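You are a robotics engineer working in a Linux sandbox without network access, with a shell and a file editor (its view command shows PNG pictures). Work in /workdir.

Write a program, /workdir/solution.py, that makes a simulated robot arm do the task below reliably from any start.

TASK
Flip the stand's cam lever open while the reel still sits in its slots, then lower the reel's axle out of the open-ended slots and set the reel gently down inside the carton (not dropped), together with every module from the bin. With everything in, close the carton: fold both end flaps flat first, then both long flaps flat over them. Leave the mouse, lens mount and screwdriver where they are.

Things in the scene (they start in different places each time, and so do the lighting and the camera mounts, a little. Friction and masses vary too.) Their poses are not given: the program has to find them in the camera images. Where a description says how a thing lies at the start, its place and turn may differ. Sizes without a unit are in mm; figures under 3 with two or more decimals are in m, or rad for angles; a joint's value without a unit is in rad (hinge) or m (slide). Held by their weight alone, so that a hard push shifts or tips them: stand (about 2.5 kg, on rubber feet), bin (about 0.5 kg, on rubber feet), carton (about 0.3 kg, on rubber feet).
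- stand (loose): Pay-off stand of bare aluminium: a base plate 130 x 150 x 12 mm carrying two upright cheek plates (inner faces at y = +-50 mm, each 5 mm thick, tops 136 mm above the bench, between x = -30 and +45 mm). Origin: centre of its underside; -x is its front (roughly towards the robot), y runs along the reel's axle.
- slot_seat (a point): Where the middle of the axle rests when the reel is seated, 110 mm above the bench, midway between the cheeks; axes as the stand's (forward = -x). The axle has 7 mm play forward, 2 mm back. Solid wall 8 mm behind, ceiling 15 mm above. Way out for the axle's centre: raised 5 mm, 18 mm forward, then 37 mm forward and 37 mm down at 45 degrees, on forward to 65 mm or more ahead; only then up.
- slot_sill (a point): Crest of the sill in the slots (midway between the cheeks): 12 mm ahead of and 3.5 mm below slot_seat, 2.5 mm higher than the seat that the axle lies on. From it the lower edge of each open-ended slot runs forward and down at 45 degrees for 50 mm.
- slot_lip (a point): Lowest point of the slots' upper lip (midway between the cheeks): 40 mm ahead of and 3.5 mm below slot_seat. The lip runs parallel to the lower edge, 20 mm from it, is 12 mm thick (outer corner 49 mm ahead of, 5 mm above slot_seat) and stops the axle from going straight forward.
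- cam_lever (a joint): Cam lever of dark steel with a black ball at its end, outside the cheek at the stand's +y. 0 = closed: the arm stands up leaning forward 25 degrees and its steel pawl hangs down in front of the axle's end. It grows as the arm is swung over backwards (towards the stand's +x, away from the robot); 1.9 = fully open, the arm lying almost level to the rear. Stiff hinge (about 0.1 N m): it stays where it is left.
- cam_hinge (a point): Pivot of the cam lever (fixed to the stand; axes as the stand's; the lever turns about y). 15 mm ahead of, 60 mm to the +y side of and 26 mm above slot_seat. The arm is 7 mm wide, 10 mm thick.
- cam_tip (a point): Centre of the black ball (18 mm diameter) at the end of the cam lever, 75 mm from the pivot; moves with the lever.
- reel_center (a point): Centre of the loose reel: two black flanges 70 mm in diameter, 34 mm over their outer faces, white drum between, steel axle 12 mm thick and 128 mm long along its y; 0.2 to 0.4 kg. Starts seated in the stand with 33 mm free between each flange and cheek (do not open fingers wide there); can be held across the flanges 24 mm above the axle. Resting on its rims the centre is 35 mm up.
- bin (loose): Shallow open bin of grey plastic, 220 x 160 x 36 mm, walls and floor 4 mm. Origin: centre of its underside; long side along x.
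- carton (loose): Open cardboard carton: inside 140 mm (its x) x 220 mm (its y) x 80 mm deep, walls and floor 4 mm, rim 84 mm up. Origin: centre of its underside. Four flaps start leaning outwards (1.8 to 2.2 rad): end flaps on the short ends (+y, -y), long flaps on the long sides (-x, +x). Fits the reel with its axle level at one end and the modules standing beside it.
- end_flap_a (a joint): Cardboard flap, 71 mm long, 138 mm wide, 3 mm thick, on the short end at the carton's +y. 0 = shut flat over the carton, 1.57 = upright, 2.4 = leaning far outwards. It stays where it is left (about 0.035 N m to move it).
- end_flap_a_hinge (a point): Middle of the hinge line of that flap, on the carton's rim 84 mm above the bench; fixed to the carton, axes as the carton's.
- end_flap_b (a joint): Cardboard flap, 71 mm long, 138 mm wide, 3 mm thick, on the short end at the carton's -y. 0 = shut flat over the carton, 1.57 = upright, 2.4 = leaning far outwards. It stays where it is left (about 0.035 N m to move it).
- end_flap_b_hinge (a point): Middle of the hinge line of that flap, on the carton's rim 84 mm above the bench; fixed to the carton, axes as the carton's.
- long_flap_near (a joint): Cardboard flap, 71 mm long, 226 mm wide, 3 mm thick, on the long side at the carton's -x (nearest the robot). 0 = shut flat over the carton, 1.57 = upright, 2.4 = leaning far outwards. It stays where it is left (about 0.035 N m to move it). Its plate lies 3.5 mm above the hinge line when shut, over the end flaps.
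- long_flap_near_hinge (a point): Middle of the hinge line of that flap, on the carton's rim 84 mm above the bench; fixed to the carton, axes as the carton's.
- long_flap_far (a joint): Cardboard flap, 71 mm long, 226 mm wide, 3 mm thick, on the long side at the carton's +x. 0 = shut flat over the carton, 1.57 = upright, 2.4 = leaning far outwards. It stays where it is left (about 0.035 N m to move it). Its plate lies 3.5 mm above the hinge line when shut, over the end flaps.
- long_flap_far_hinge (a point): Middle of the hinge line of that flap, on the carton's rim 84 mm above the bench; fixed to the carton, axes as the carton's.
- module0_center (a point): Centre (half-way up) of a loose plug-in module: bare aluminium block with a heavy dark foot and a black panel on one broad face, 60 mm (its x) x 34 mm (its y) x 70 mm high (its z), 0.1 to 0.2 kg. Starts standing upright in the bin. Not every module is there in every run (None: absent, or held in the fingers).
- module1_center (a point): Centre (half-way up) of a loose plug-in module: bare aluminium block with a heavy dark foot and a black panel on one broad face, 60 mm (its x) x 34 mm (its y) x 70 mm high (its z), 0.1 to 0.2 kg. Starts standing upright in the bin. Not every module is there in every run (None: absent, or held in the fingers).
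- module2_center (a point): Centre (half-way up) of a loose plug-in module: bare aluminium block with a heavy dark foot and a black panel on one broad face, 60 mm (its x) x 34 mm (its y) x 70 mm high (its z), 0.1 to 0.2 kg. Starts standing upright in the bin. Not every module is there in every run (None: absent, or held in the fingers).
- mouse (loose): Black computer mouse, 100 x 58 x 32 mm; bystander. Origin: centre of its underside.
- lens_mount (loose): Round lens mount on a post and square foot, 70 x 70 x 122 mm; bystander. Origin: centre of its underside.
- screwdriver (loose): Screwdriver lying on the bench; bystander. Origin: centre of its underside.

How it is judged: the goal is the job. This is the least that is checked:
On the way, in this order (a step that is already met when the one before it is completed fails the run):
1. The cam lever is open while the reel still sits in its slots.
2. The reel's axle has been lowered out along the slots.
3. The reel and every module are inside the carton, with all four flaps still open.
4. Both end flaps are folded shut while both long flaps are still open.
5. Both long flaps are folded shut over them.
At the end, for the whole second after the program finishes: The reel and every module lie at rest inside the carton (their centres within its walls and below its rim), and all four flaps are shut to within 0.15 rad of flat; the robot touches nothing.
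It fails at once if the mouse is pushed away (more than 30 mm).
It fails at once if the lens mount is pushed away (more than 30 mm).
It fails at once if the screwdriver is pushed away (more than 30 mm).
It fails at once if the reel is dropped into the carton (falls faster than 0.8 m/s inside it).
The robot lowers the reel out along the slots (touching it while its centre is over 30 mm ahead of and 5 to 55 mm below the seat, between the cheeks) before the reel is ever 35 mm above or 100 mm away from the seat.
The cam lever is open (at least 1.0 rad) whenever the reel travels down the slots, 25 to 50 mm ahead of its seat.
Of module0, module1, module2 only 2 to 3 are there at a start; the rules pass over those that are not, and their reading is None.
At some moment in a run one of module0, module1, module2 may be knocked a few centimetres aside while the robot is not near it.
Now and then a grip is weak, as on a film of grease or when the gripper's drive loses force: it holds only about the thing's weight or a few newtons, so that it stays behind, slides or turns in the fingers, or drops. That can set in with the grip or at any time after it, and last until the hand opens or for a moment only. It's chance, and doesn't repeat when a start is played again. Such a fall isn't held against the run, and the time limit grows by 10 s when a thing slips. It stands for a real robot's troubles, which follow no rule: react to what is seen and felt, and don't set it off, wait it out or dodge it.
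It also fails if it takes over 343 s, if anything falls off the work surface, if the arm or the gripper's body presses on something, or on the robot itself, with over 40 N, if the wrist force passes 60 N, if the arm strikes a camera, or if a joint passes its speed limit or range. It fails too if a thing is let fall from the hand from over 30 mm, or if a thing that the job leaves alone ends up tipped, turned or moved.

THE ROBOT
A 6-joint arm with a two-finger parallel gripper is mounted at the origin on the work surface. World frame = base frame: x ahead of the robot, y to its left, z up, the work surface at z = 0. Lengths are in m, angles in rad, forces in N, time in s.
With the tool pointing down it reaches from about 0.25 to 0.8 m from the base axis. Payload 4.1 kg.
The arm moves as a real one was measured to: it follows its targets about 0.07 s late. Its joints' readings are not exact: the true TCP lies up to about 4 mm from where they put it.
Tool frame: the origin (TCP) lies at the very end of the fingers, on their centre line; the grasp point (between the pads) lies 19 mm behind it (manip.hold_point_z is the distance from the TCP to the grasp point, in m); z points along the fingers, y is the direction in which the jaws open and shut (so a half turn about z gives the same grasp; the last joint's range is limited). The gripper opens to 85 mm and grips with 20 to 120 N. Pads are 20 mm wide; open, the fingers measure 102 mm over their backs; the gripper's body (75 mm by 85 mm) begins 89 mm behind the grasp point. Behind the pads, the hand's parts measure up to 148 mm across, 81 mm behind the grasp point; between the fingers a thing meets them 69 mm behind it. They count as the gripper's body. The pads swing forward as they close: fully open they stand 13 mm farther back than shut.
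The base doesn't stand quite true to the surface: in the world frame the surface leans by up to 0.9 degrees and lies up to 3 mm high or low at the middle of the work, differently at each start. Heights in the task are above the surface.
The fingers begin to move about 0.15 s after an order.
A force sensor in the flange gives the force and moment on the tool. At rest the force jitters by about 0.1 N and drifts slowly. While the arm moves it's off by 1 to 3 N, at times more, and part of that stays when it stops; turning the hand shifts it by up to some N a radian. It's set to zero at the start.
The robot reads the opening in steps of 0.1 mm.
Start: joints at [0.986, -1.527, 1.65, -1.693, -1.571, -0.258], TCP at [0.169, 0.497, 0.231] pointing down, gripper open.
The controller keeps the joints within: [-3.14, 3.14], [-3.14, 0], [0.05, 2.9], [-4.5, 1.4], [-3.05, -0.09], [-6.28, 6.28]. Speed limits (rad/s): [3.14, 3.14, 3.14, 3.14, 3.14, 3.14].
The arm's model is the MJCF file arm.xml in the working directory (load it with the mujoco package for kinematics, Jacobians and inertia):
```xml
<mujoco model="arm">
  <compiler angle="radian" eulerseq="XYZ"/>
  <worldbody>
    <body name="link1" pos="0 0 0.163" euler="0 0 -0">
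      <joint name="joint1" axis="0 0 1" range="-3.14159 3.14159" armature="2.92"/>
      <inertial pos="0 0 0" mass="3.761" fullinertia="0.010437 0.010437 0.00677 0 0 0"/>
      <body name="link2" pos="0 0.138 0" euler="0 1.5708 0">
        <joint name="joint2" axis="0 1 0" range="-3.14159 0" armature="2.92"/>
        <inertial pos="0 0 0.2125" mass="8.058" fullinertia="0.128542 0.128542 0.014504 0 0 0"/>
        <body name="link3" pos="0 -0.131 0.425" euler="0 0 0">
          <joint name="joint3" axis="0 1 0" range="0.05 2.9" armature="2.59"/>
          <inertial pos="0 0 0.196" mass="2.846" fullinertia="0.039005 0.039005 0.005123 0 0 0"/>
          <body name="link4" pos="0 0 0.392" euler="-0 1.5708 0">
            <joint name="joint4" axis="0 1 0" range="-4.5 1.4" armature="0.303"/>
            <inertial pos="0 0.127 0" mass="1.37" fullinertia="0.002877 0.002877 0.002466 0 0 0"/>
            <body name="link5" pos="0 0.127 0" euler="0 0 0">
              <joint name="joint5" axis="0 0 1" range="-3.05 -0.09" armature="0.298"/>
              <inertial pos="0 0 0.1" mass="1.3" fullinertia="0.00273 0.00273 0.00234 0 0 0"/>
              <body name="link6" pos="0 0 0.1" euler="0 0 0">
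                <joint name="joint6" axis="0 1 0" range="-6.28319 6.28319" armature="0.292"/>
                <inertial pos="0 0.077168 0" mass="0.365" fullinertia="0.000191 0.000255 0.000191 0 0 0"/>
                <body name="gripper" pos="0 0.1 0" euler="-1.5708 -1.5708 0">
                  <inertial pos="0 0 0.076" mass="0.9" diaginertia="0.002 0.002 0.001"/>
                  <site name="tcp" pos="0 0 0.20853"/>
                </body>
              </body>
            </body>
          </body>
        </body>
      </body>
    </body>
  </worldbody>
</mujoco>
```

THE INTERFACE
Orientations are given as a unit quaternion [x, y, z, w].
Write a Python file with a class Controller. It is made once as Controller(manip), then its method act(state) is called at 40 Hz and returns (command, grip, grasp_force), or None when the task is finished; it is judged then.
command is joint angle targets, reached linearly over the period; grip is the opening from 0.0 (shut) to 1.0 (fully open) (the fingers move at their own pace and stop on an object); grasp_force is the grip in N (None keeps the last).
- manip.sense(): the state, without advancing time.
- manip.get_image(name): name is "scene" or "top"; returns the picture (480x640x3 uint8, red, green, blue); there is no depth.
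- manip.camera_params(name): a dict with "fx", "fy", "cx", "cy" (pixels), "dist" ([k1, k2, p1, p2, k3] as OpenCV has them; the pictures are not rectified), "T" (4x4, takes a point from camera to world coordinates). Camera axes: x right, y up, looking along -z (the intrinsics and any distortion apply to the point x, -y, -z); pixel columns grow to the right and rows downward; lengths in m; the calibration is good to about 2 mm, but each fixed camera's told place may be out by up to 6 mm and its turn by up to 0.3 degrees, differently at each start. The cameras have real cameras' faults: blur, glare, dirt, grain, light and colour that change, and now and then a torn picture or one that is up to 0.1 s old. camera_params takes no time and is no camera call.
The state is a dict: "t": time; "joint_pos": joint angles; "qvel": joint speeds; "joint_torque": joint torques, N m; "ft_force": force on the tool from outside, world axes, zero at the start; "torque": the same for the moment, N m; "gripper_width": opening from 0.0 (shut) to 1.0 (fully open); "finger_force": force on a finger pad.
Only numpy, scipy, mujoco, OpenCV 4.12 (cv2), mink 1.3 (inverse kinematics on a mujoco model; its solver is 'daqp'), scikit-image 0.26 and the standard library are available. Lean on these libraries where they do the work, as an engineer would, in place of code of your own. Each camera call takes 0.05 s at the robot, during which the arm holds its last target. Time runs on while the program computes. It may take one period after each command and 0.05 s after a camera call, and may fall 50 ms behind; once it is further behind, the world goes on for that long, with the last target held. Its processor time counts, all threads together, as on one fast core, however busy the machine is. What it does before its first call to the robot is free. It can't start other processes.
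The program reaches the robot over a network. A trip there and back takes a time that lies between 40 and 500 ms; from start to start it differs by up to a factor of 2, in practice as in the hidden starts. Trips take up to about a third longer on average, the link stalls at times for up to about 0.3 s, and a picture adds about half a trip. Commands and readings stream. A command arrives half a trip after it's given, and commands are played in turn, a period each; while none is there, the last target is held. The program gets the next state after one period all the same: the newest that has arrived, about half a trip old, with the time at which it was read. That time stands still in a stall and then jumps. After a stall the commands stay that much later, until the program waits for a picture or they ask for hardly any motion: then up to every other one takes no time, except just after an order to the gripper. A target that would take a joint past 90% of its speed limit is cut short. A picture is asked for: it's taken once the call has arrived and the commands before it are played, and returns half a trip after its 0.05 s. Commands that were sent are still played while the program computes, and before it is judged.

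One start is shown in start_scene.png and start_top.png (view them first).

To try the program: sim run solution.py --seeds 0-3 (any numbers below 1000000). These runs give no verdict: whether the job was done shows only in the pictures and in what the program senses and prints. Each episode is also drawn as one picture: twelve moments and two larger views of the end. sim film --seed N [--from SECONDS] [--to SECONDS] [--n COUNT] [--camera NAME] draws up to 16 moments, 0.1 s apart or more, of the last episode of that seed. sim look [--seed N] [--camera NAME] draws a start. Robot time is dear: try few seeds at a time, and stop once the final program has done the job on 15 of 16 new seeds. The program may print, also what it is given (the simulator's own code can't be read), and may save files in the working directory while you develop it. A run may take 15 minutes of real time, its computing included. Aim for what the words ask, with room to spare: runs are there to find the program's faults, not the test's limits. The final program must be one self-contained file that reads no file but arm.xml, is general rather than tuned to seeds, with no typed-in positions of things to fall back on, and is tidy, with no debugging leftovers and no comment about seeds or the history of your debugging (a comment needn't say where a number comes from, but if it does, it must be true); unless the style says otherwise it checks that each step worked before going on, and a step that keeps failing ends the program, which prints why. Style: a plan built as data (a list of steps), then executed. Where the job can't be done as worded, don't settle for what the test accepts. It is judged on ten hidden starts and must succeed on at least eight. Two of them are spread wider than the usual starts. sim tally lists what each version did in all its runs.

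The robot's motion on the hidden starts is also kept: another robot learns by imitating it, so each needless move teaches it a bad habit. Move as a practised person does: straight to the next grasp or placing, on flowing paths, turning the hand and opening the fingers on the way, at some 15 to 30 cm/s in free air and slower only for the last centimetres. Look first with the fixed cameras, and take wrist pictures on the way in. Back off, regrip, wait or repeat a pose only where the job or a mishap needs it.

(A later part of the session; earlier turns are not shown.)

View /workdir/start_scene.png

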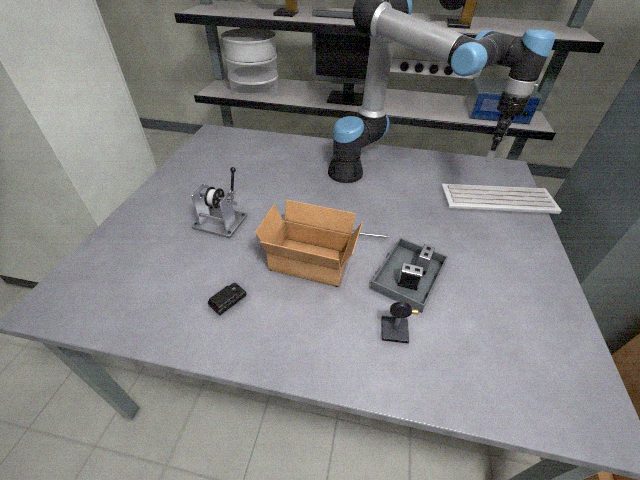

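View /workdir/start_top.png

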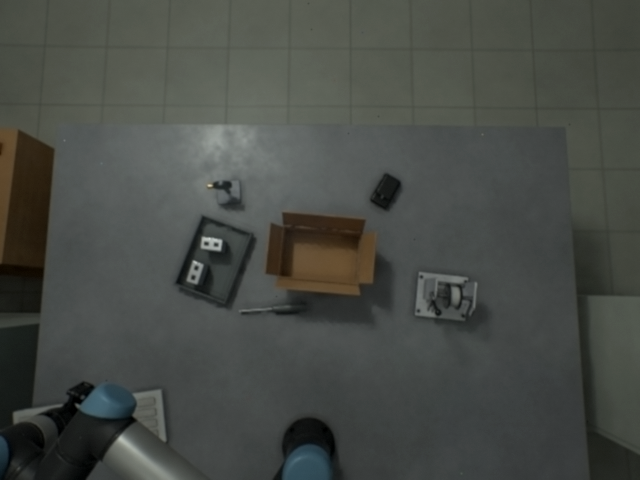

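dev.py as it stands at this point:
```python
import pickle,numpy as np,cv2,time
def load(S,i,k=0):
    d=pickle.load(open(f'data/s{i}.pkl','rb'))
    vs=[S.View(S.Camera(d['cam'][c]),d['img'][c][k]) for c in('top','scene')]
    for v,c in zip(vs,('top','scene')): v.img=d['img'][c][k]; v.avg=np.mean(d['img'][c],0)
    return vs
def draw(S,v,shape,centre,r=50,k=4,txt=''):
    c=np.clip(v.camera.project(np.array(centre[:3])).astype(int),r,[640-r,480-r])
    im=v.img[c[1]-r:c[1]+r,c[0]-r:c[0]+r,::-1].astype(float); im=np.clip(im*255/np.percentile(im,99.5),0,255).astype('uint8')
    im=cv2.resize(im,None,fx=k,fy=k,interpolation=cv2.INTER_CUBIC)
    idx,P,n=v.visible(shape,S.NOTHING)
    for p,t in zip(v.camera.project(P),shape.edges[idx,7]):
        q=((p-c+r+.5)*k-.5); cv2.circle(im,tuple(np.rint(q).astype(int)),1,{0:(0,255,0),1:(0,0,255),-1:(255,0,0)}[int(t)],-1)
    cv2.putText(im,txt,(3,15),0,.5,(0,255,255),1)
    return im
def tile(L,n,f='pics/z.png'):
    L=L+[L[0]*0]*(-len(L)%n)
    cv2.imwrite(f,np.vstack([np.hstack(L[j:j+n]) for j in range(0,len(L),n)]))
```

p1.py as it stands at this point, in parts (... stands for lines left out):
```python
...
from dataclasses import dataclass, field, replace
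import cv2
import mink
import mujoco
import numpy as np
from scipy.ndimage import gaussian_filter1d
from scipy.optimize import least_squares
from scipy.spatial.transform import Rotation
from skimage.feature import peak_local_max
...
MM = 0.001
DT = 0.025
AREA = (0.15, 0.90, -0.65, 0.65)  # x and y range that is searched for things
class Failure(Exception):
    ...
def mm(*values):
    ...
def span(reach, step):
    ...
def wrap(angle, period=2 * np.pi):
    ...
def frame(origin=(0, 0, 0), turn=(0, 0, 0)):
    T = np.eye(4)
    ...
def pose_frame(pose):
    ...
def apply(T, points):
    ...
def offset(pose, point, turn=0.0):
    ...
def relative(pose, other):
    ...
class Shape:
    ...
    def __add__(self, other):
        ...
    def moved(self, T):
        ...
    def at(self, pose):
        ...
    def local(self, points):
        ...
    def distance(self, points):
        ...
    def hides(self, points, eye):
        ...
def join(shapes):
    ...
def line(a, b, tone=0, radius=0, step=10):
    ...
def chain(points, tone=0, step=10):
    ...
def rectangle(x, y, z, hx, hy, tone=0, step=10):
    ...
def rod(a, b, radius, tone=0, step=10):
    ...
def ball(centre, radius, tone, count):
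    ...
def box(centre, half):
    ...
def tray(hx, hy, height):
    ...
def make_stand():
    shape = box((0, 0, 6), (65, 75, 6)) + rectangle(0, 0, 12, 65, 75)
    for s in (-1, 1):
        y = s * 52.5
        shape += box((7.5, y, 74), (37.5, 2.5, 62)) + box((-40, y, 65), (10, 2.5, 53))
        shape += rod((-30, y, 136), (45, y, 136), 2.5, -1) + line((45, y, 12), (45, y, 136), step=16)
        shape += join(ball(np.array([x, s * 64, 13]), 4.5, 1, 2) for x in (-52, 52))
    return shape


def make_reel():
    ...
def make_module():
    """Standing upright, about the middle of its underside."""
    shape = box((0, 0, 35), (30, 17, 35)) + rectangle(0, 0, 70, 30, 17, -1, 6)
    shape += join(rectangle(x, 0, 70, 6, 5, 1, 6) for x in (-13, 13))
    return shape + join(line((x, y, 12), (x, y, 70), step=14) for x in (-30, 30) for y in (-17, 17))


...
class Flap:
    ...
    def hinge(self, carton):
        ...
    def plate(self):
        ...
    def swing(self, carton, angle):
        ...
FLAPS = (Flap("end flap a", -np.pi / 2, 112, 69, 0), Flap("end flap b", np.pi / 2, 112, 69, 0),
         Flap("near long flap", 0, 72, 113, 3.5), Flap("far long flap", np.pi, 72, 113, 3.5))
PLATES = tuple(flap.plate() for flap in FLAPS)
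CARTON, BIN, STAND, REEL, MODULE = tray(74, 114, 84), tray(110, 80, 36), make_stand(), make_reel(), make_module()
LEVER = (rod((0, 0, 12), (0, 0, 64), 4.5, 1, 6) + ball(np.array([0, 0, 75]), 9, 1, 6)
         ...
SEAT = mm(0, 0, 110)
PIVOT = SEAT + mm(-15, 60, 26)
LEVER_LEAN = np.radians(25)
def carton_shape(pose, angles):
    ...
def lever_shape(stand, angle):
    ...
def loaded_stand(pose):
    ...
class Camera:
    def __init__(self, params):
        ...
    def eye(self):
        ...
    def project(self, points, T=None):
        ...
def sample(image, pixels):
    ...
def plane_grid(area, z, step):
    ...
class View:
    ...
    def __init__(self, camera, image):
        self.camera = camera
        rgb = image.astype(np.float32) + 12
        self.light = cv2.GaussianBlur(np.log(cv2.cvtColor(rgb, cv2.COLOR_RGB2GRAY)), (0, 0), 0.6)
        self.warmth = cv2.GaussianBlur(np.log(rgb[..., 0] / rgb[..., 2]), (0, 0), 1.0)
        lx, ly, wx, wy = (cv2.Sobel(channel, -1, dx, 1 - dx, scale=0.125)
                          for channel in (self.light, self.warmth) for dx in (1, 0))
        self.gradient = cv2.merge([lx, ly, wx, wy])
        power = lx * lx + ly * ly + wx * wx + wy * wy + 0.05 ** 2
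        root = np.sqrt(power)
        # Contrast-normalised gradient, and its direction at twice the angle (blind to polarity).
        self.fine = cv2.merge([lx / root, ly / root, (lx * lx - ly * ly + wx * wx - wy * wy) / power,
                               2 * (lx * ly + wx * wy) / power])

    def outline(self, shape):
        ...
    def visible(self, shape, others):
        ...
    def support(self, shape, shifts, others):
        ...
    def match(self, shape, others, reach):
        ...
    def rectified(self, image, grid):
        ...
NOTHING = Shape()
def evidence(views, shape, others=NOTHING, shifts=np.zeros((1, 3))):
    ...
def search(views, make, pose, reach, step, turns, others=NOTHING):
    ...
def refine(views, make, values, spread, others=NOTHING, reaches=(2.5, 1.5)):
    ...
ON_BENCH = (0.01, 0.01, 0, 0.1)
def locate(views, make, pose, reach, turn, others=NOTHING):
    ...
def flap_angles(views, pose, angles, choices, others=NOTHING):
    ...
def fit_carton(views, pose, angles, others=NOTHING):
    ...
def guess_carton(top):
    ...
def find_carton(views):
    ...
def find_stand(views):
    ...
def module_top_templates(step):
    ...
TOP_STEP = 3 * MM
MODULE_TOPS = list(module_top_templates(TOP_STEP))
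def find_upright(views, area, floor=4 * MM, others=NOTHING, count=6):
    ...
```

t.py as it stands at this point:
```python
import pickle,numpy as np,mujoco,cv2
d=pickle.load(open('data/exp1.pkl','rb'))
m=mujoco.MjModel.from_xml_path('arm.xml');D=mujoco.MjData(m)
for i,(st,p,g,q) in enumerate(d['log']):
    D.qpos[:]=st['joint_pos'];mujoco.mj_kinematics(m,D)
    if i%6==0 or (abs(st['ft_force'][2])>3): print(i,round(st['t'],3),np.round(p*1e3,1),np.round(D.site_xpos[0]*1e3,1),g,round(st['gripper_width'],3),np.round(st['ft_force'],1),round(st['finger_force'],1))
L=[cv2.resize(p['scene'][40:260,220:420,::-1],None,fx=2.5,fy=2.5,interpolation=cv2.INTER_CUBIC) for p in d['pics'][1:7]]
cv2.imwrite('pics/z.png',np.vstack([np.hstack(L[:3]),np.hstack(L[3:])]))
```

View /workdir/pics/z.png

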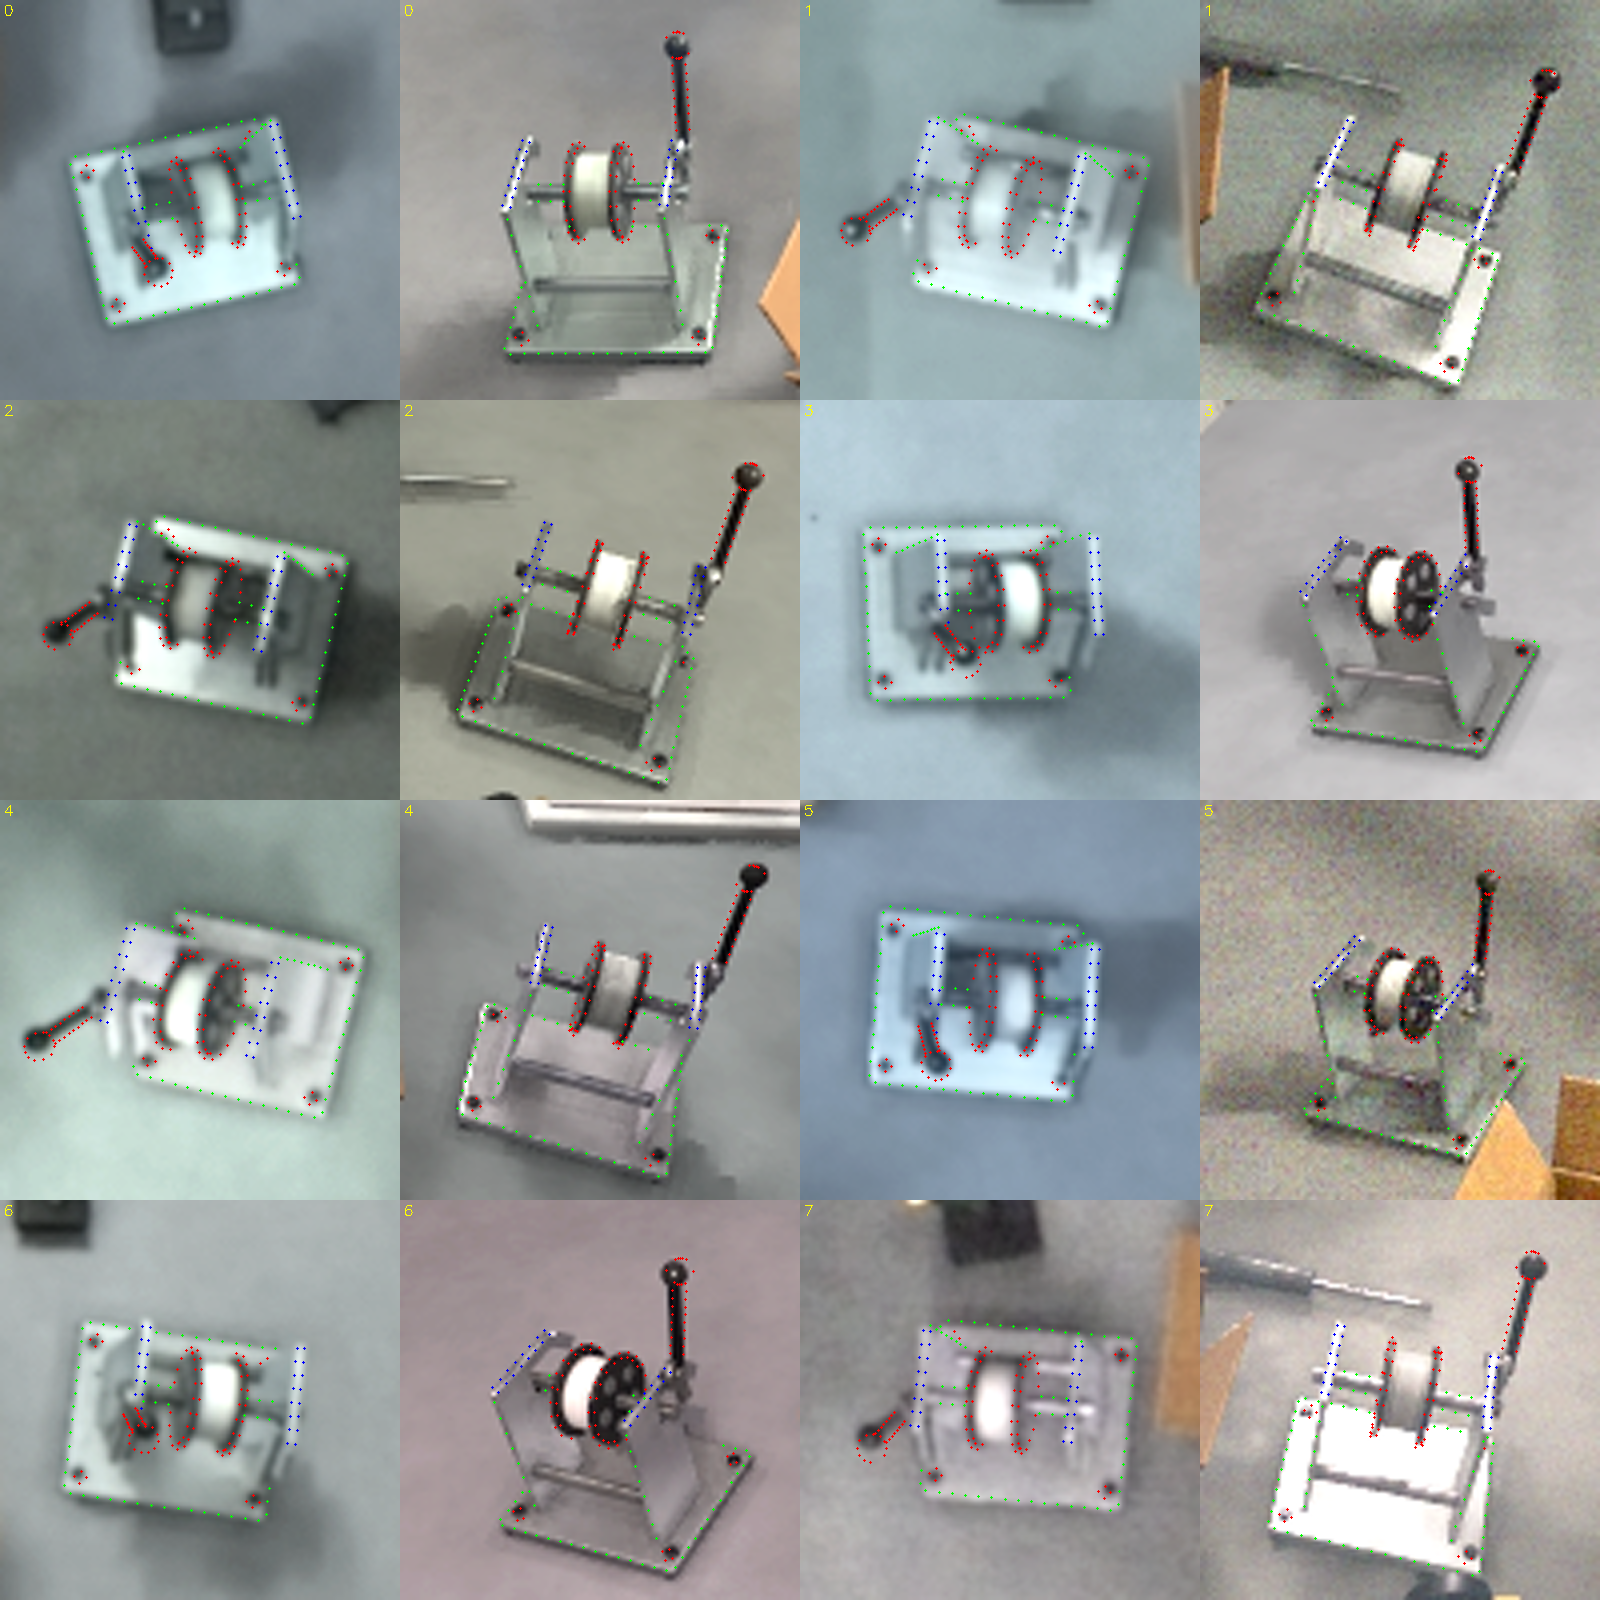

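```bash
cd /workdir; cat > t6.py <<'E'
import p1 as S; from dev import *
from p1 import *
np.set_printoptions(precision=1,suppress=True,linewidth=200)
R=pickle.load(open('data/R.pkl','rb'))
def mk(v):
    p=v[:4]
    st=box((0, 0, 6), (65, 75, 6)) + rectangle(0, 0, 12, 65, 75)
    for s in (-1, 1):
        y = s * 52.5
        st += box((7.5, y, 74), (37.5, 2.5, 62)) + rod((-30, y, 136), (45, y, 136), 2.5, -1) + line((45, y, 12), (45, y, 136), step=16)
        st += join(ball(np.array([x, s * v[5], 13]), 4.5, 1, 2) for x in (-v[4], v[4]))
    return st.at(p)+lever_shape(offset(p,mm(v[6],v[7],0)),0)+REEL.at(offset(p,SEAT+mm(v[8],v[9],0)))
A=[[],[]];M=[[],[]]
for i in range(24):
    vs=load(S,i)
    for k in(0,1):
        v=refine([vs[k]],mk,[*R[i][1][k],53,63,3,0,3,0],(*ON_BENCH,3,3,3,3,3,3),reaches=(2.5,1.5,1.5)); A[k].append(v[4:])
        for f in R[i][2]:
            if f[k][1]>.55:
                g=plane_grid((-.05,.05,-.05,.05),.07,.00025)
                im=vs[k].rectified(vs[k].light,apply(pose_frame(f[k][0]),g)); M[k].append((im-im.mean())/im.std())
for k in(0,1): print(np.median(A[k],0),np.std(A[k],0))
print(np.array(A[0])[:,4:].T,np.array(A[1])[:,4:].T)
L=[cv2.cvtColor(cv2.normalize(np.mean(m,0),None,0,255,cv2.NORM_MINMAX).astype('uint8'),cv2.COLOR_GRAY2BGR) for m in M]
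for im in L:
    for x in range(0,400,20):
        for y in range(0,400,20): cv2.circle(im,(x,y),1,(0,0,255) if x!=200 and y!=200 else (0,255,0),-1)
for i in range(3):
    vs=load(S,i)
    for k in(0,1):
        p=R[i][0][k];a=flap_angles([vs[k]],p,[2]*4,np.arange(1.7,2.32,.06));p,a=fit_carton([vs[k]],p,a);print(np.round(a*100))
        L.append(draw(S,vs[k],carton_shape(p,a),p+[0,0,.08,0],r=80,k=5)[::1,::1]); L[-1]=cv2.resize(L[-1],(600,600),interpolation=cv2.INTER_AREA)
L[:2]=[cv2.resize(x,(600,600)) for x in L[:2]]
tile(L[:6],3)
E
export OMP_NUM_THREADS=1 OPENBLAS_NUM_THREADS=1; python t6.py
```

View /workdir/pics/z.png

```text
[49.9 65.4  4.   1.6  1.6 -0.4] [0.4 0.8 2.5 1.8 1.5 1.1]
[49.2 65.5  3.1  2.5  0.   0.7] [1.6 0.9 2.4 1.5 3.1 1.5]
[[ 2.6  1.7  1.6 -0.6  1.5  1.2 -1.2  2.6  0.5  3.1  0.2  3.3  1.3  2.1  0.7 -0.1  2.9  2.9  5.   3.   1.1  3.1  0.3 -0.6]
 [-0.8  0.6 -1.3  0.2  1.1 -2.3 -1.   0.4  0.5 -2.6  0.8  0.2  0.2 -1.3 -0.3  1.6  0.2 -1.5 -0.5 -1.1 -0.4 -1.1 -0.7  1.3]] [[ 0.4 -2.5 -0.8  0.1 -3.6  0.5 -0.   0.1 -1.3 -0.9 -0.9  6.9 -0.3  1.1 -0.2 -0.4  0.5 -1.7  1.7  0.2 -2.   8.5  0.7  8.8]
 [-2.  -1.4 -0.6  2.   1.6 -1.2  0.2  0.2  1.3  1.3  2.  -1.3  1.6  0.6  0.5  2.6  2.1 -1.   2.4  2.7  1.5 -2.  -0.5  0.7]]
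[208. 205. 200. 209.]
[217. 201. 190. 217.]
[212. 195. 203. 189.]
[216. 195. 195. 187.]
[206. 197. 201. 191.]
[205. 193. 202. 192.]
```

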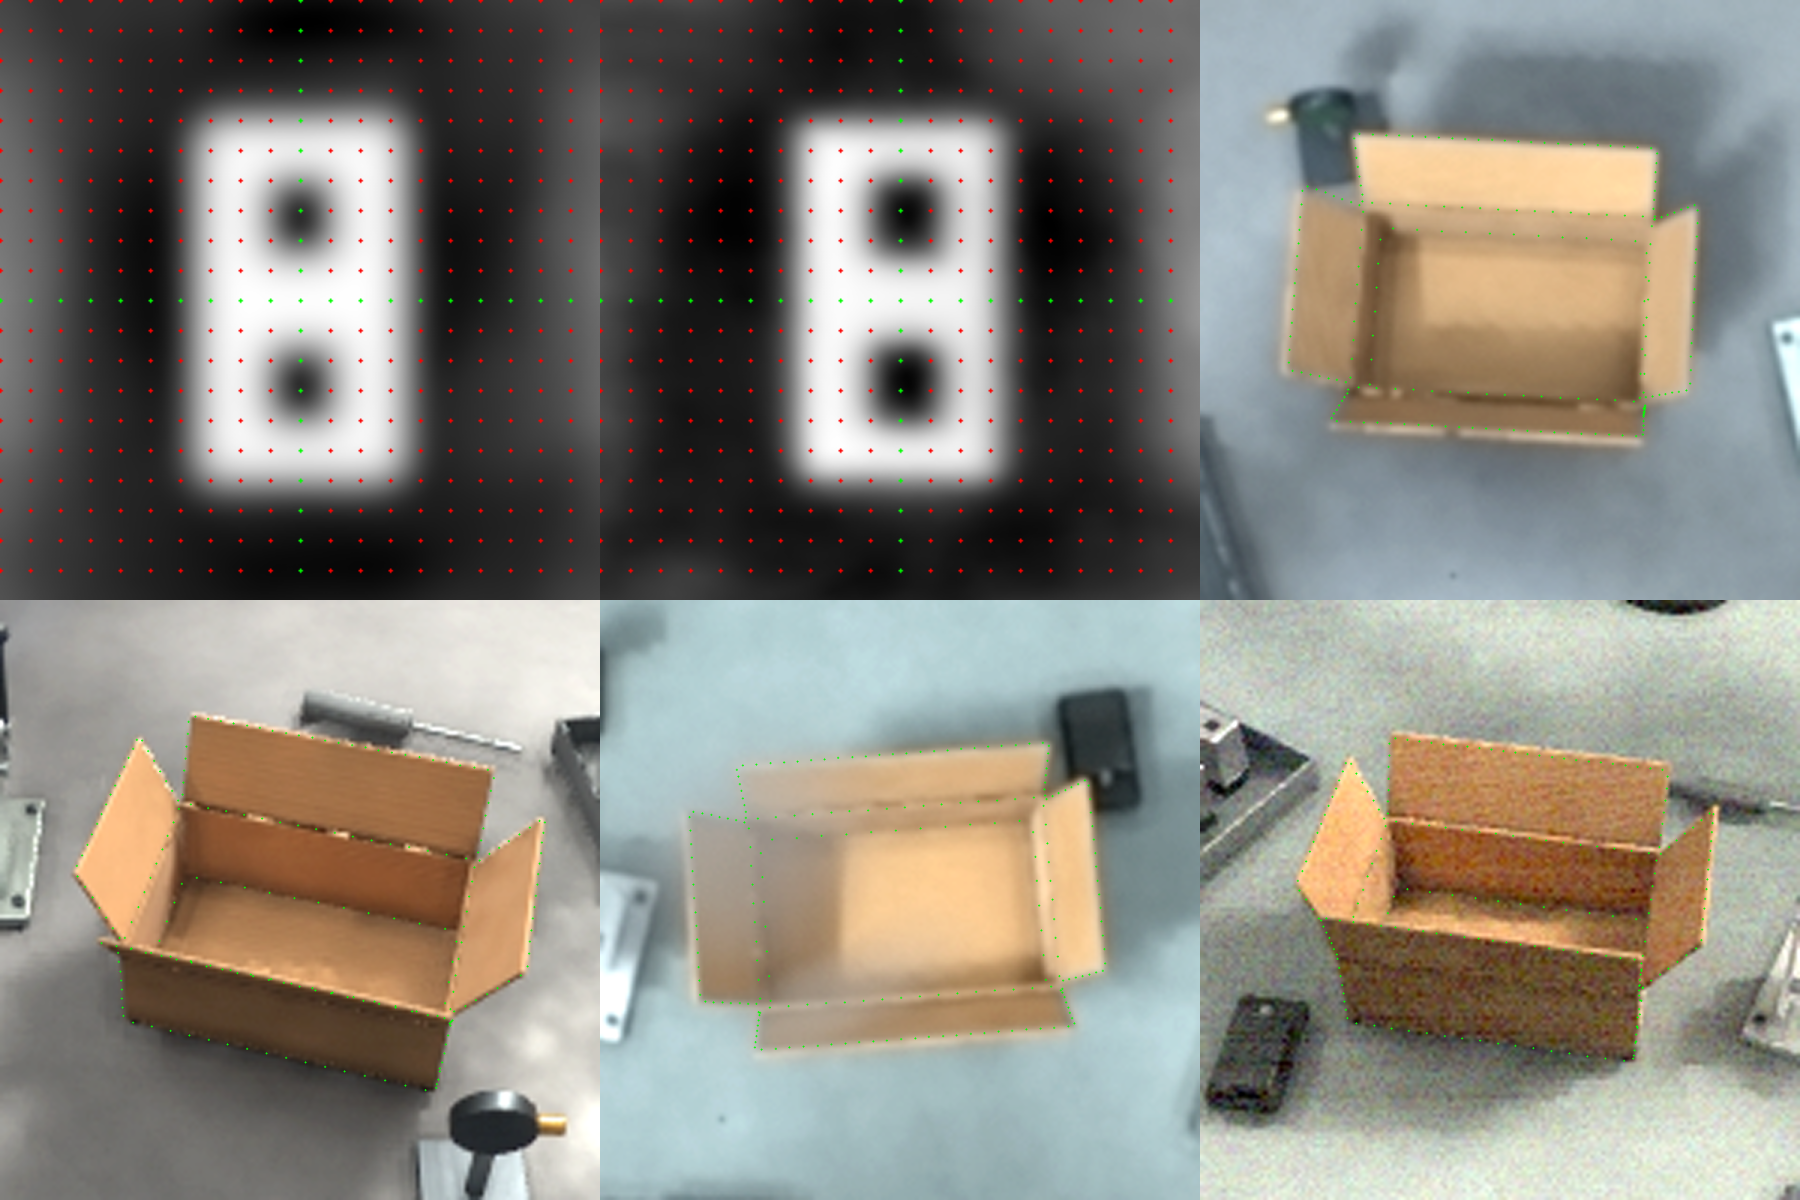

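```bash
cd /workdir; python - <<'E'
s=open('p1.py').read()
s=s.replace("ball(np.array([x, s * 64, 13]), 4.5, 1, 2) for x in (-52, 52)","ball(np.array([x, s * 65, 13]), 4.5, 1, 2) for x in (-50, 50)")
s=s.replace("for x in (-13, 13))","for x in (-14, 14))").replace("u - 13","u - 14")
s=s.replace("""        self.light = cv2.GaussianBlur(np.log(cv2.cvtColor(rgb, cv2.COLOR_RGB2GRAY)), (0, 0), 0.6)
""","""        grey = cv2.GaussianBlur(cv2.cvtColor(rgb, cv2.COLOR_RGB2GRAY), (0, 0), 0.6)
        self.light = np.log(grey)
""").replace("for channel in (self.light, self.warmth) for dx in (1, 0))\n","for channel in (grey, self.warmth) for dx in (1, 0))\n        level = cv2.blur(grey, (11, 11))\n        lx, ly = lx / level, ly / level\n")
open('p1.py','w').write(s)
E
cat > t7.py <<'E'
import p1 as S; from dev import *
from p1 import *
np.set_printoptions(precision=1,suppress=True,linewidth=200)
d=pickle.load(open('data/exp1.pkl','rb'))
def hand(w,v):
    r=57.2-np.sqrt(57.5**2-(w/2-5.5)**2); al=np.arctan2(44,37)
    al=np.arccos((w/2-5.5)/57.5)-np.arccos(37/57.5)
    sh=Shape()
    for s in(-1,1):
        y=w/2
        sh+=box((0,s*(y+3.5),r+35),(10,3.5,35))+rectangle(0,s*(y+3.5),r,10,3.5,step=5)
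        sh+=join(line((x,s*(y+t),r),(x,s*(y+t),r+40),step=8) for x in(-10,10) for t in(0,7))
        sh+=rod((0,s*(y+v[0]),r+v[1]),(0,s*(30.6+31.7*np.cos(al-.12)+v[2]),v[3]-31.7*np.sin(al-.12)),v[4],1,6)
        sh+=box((0,s*(y+10),r+60),(8,3,20))+rod((0,s*(y+v[8]),r+42),(0,s*(y+v[8]),r+65),4,1,6)
    sh+=rod((0,0,165),(0,0,200),37.5,1,6)+rod((0,0,222),(0,0,250),v[5],-1,6)
    T=np.linspace(0,2*np.pi,31)
    sh+=chain([(v[5]*np.cos(a),v[5]*np.sin(a),v[6]) for a in T],-1)
    sh+=join(box((0,0,230),(35,15,75)).moved(frame(turn=(0,0,k*np.pi/4))) for k in range(4))
    return sh
L=[]
for p in d['pics'][1:7]:
    v=View(Camera(d['cam']['scene']),p['scene']);v.img=p['scene'];w=p['st']['gripper_width']*85
    pose=np.append(p['p'],p['yaw'])
    x0=[25.5,83,0,139.5,7,37.5,214,0,10]
    pose[:3]+=min(((-evidence([v],hand(w,x0).at(pose+[*s,0]))[0],s) for s in [mm(0,a,b) for a in range(-6,7,2) for b in range(-8,9,2)]),key=lambda a:a[0])[1]
    x=refine([v],lambda x:hand(w,x[4:]).at(x[:4]),[*pose,*x0],(0,.01,.01,0,3,3,3,3,3,3,9,0,3),reaches=(3,2,1.5))
    print(w,(x[:3]-p['p'])*1e3,x[4:],evidence([v],hand(w,x[4:]).at(x[:4]))*100)
    L.append(draw(S,v,hand(w,x[4:]).at(x[:4]),pose+[0,0,.13,0],r=85,k=4))
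tile(L,3)
E
export OMP_NUM_THREADS=1 OPENBLAS_NUM_THREADS=1; python t7.py
```

View /workdir/pics/z.png

```text
84.97611241217798 [ 0.   1.5 -1.2] [ 25.8  83.    0.3 139.5   6.1  37.7 215.8   0.   10.2] [51.8]
59.460187353629976 [ 0.   1.5 -0.8] [ 25.5  83.   -0.1 139.5   7.9  37.6 215.3   0.   10. ] [53.2]
33.94426229508197 [ 0.   1.6 -0.3] [ 25.4  83.1  -0.1 139.5   9.2  37.6 214.8   0.    9.8] [55.3]
0.0 [ 0.   0.6 -0.8] [ 25.   83.4  -0.3 139.8   9.8  38.3 215.8   0.    9.5] [60.1]
0.0 [ 0.   0.5 -0.5] [ 28.   81.1   1.7 138.1  10.9  38.5 215.6   0.   10. ] [40.3]
0.0 [ 0.  -0.9 -4.6] [ 23.9  84.2  -1.9 141.    9.4  36.8 217.8   0.   10.9] [50.4]
```

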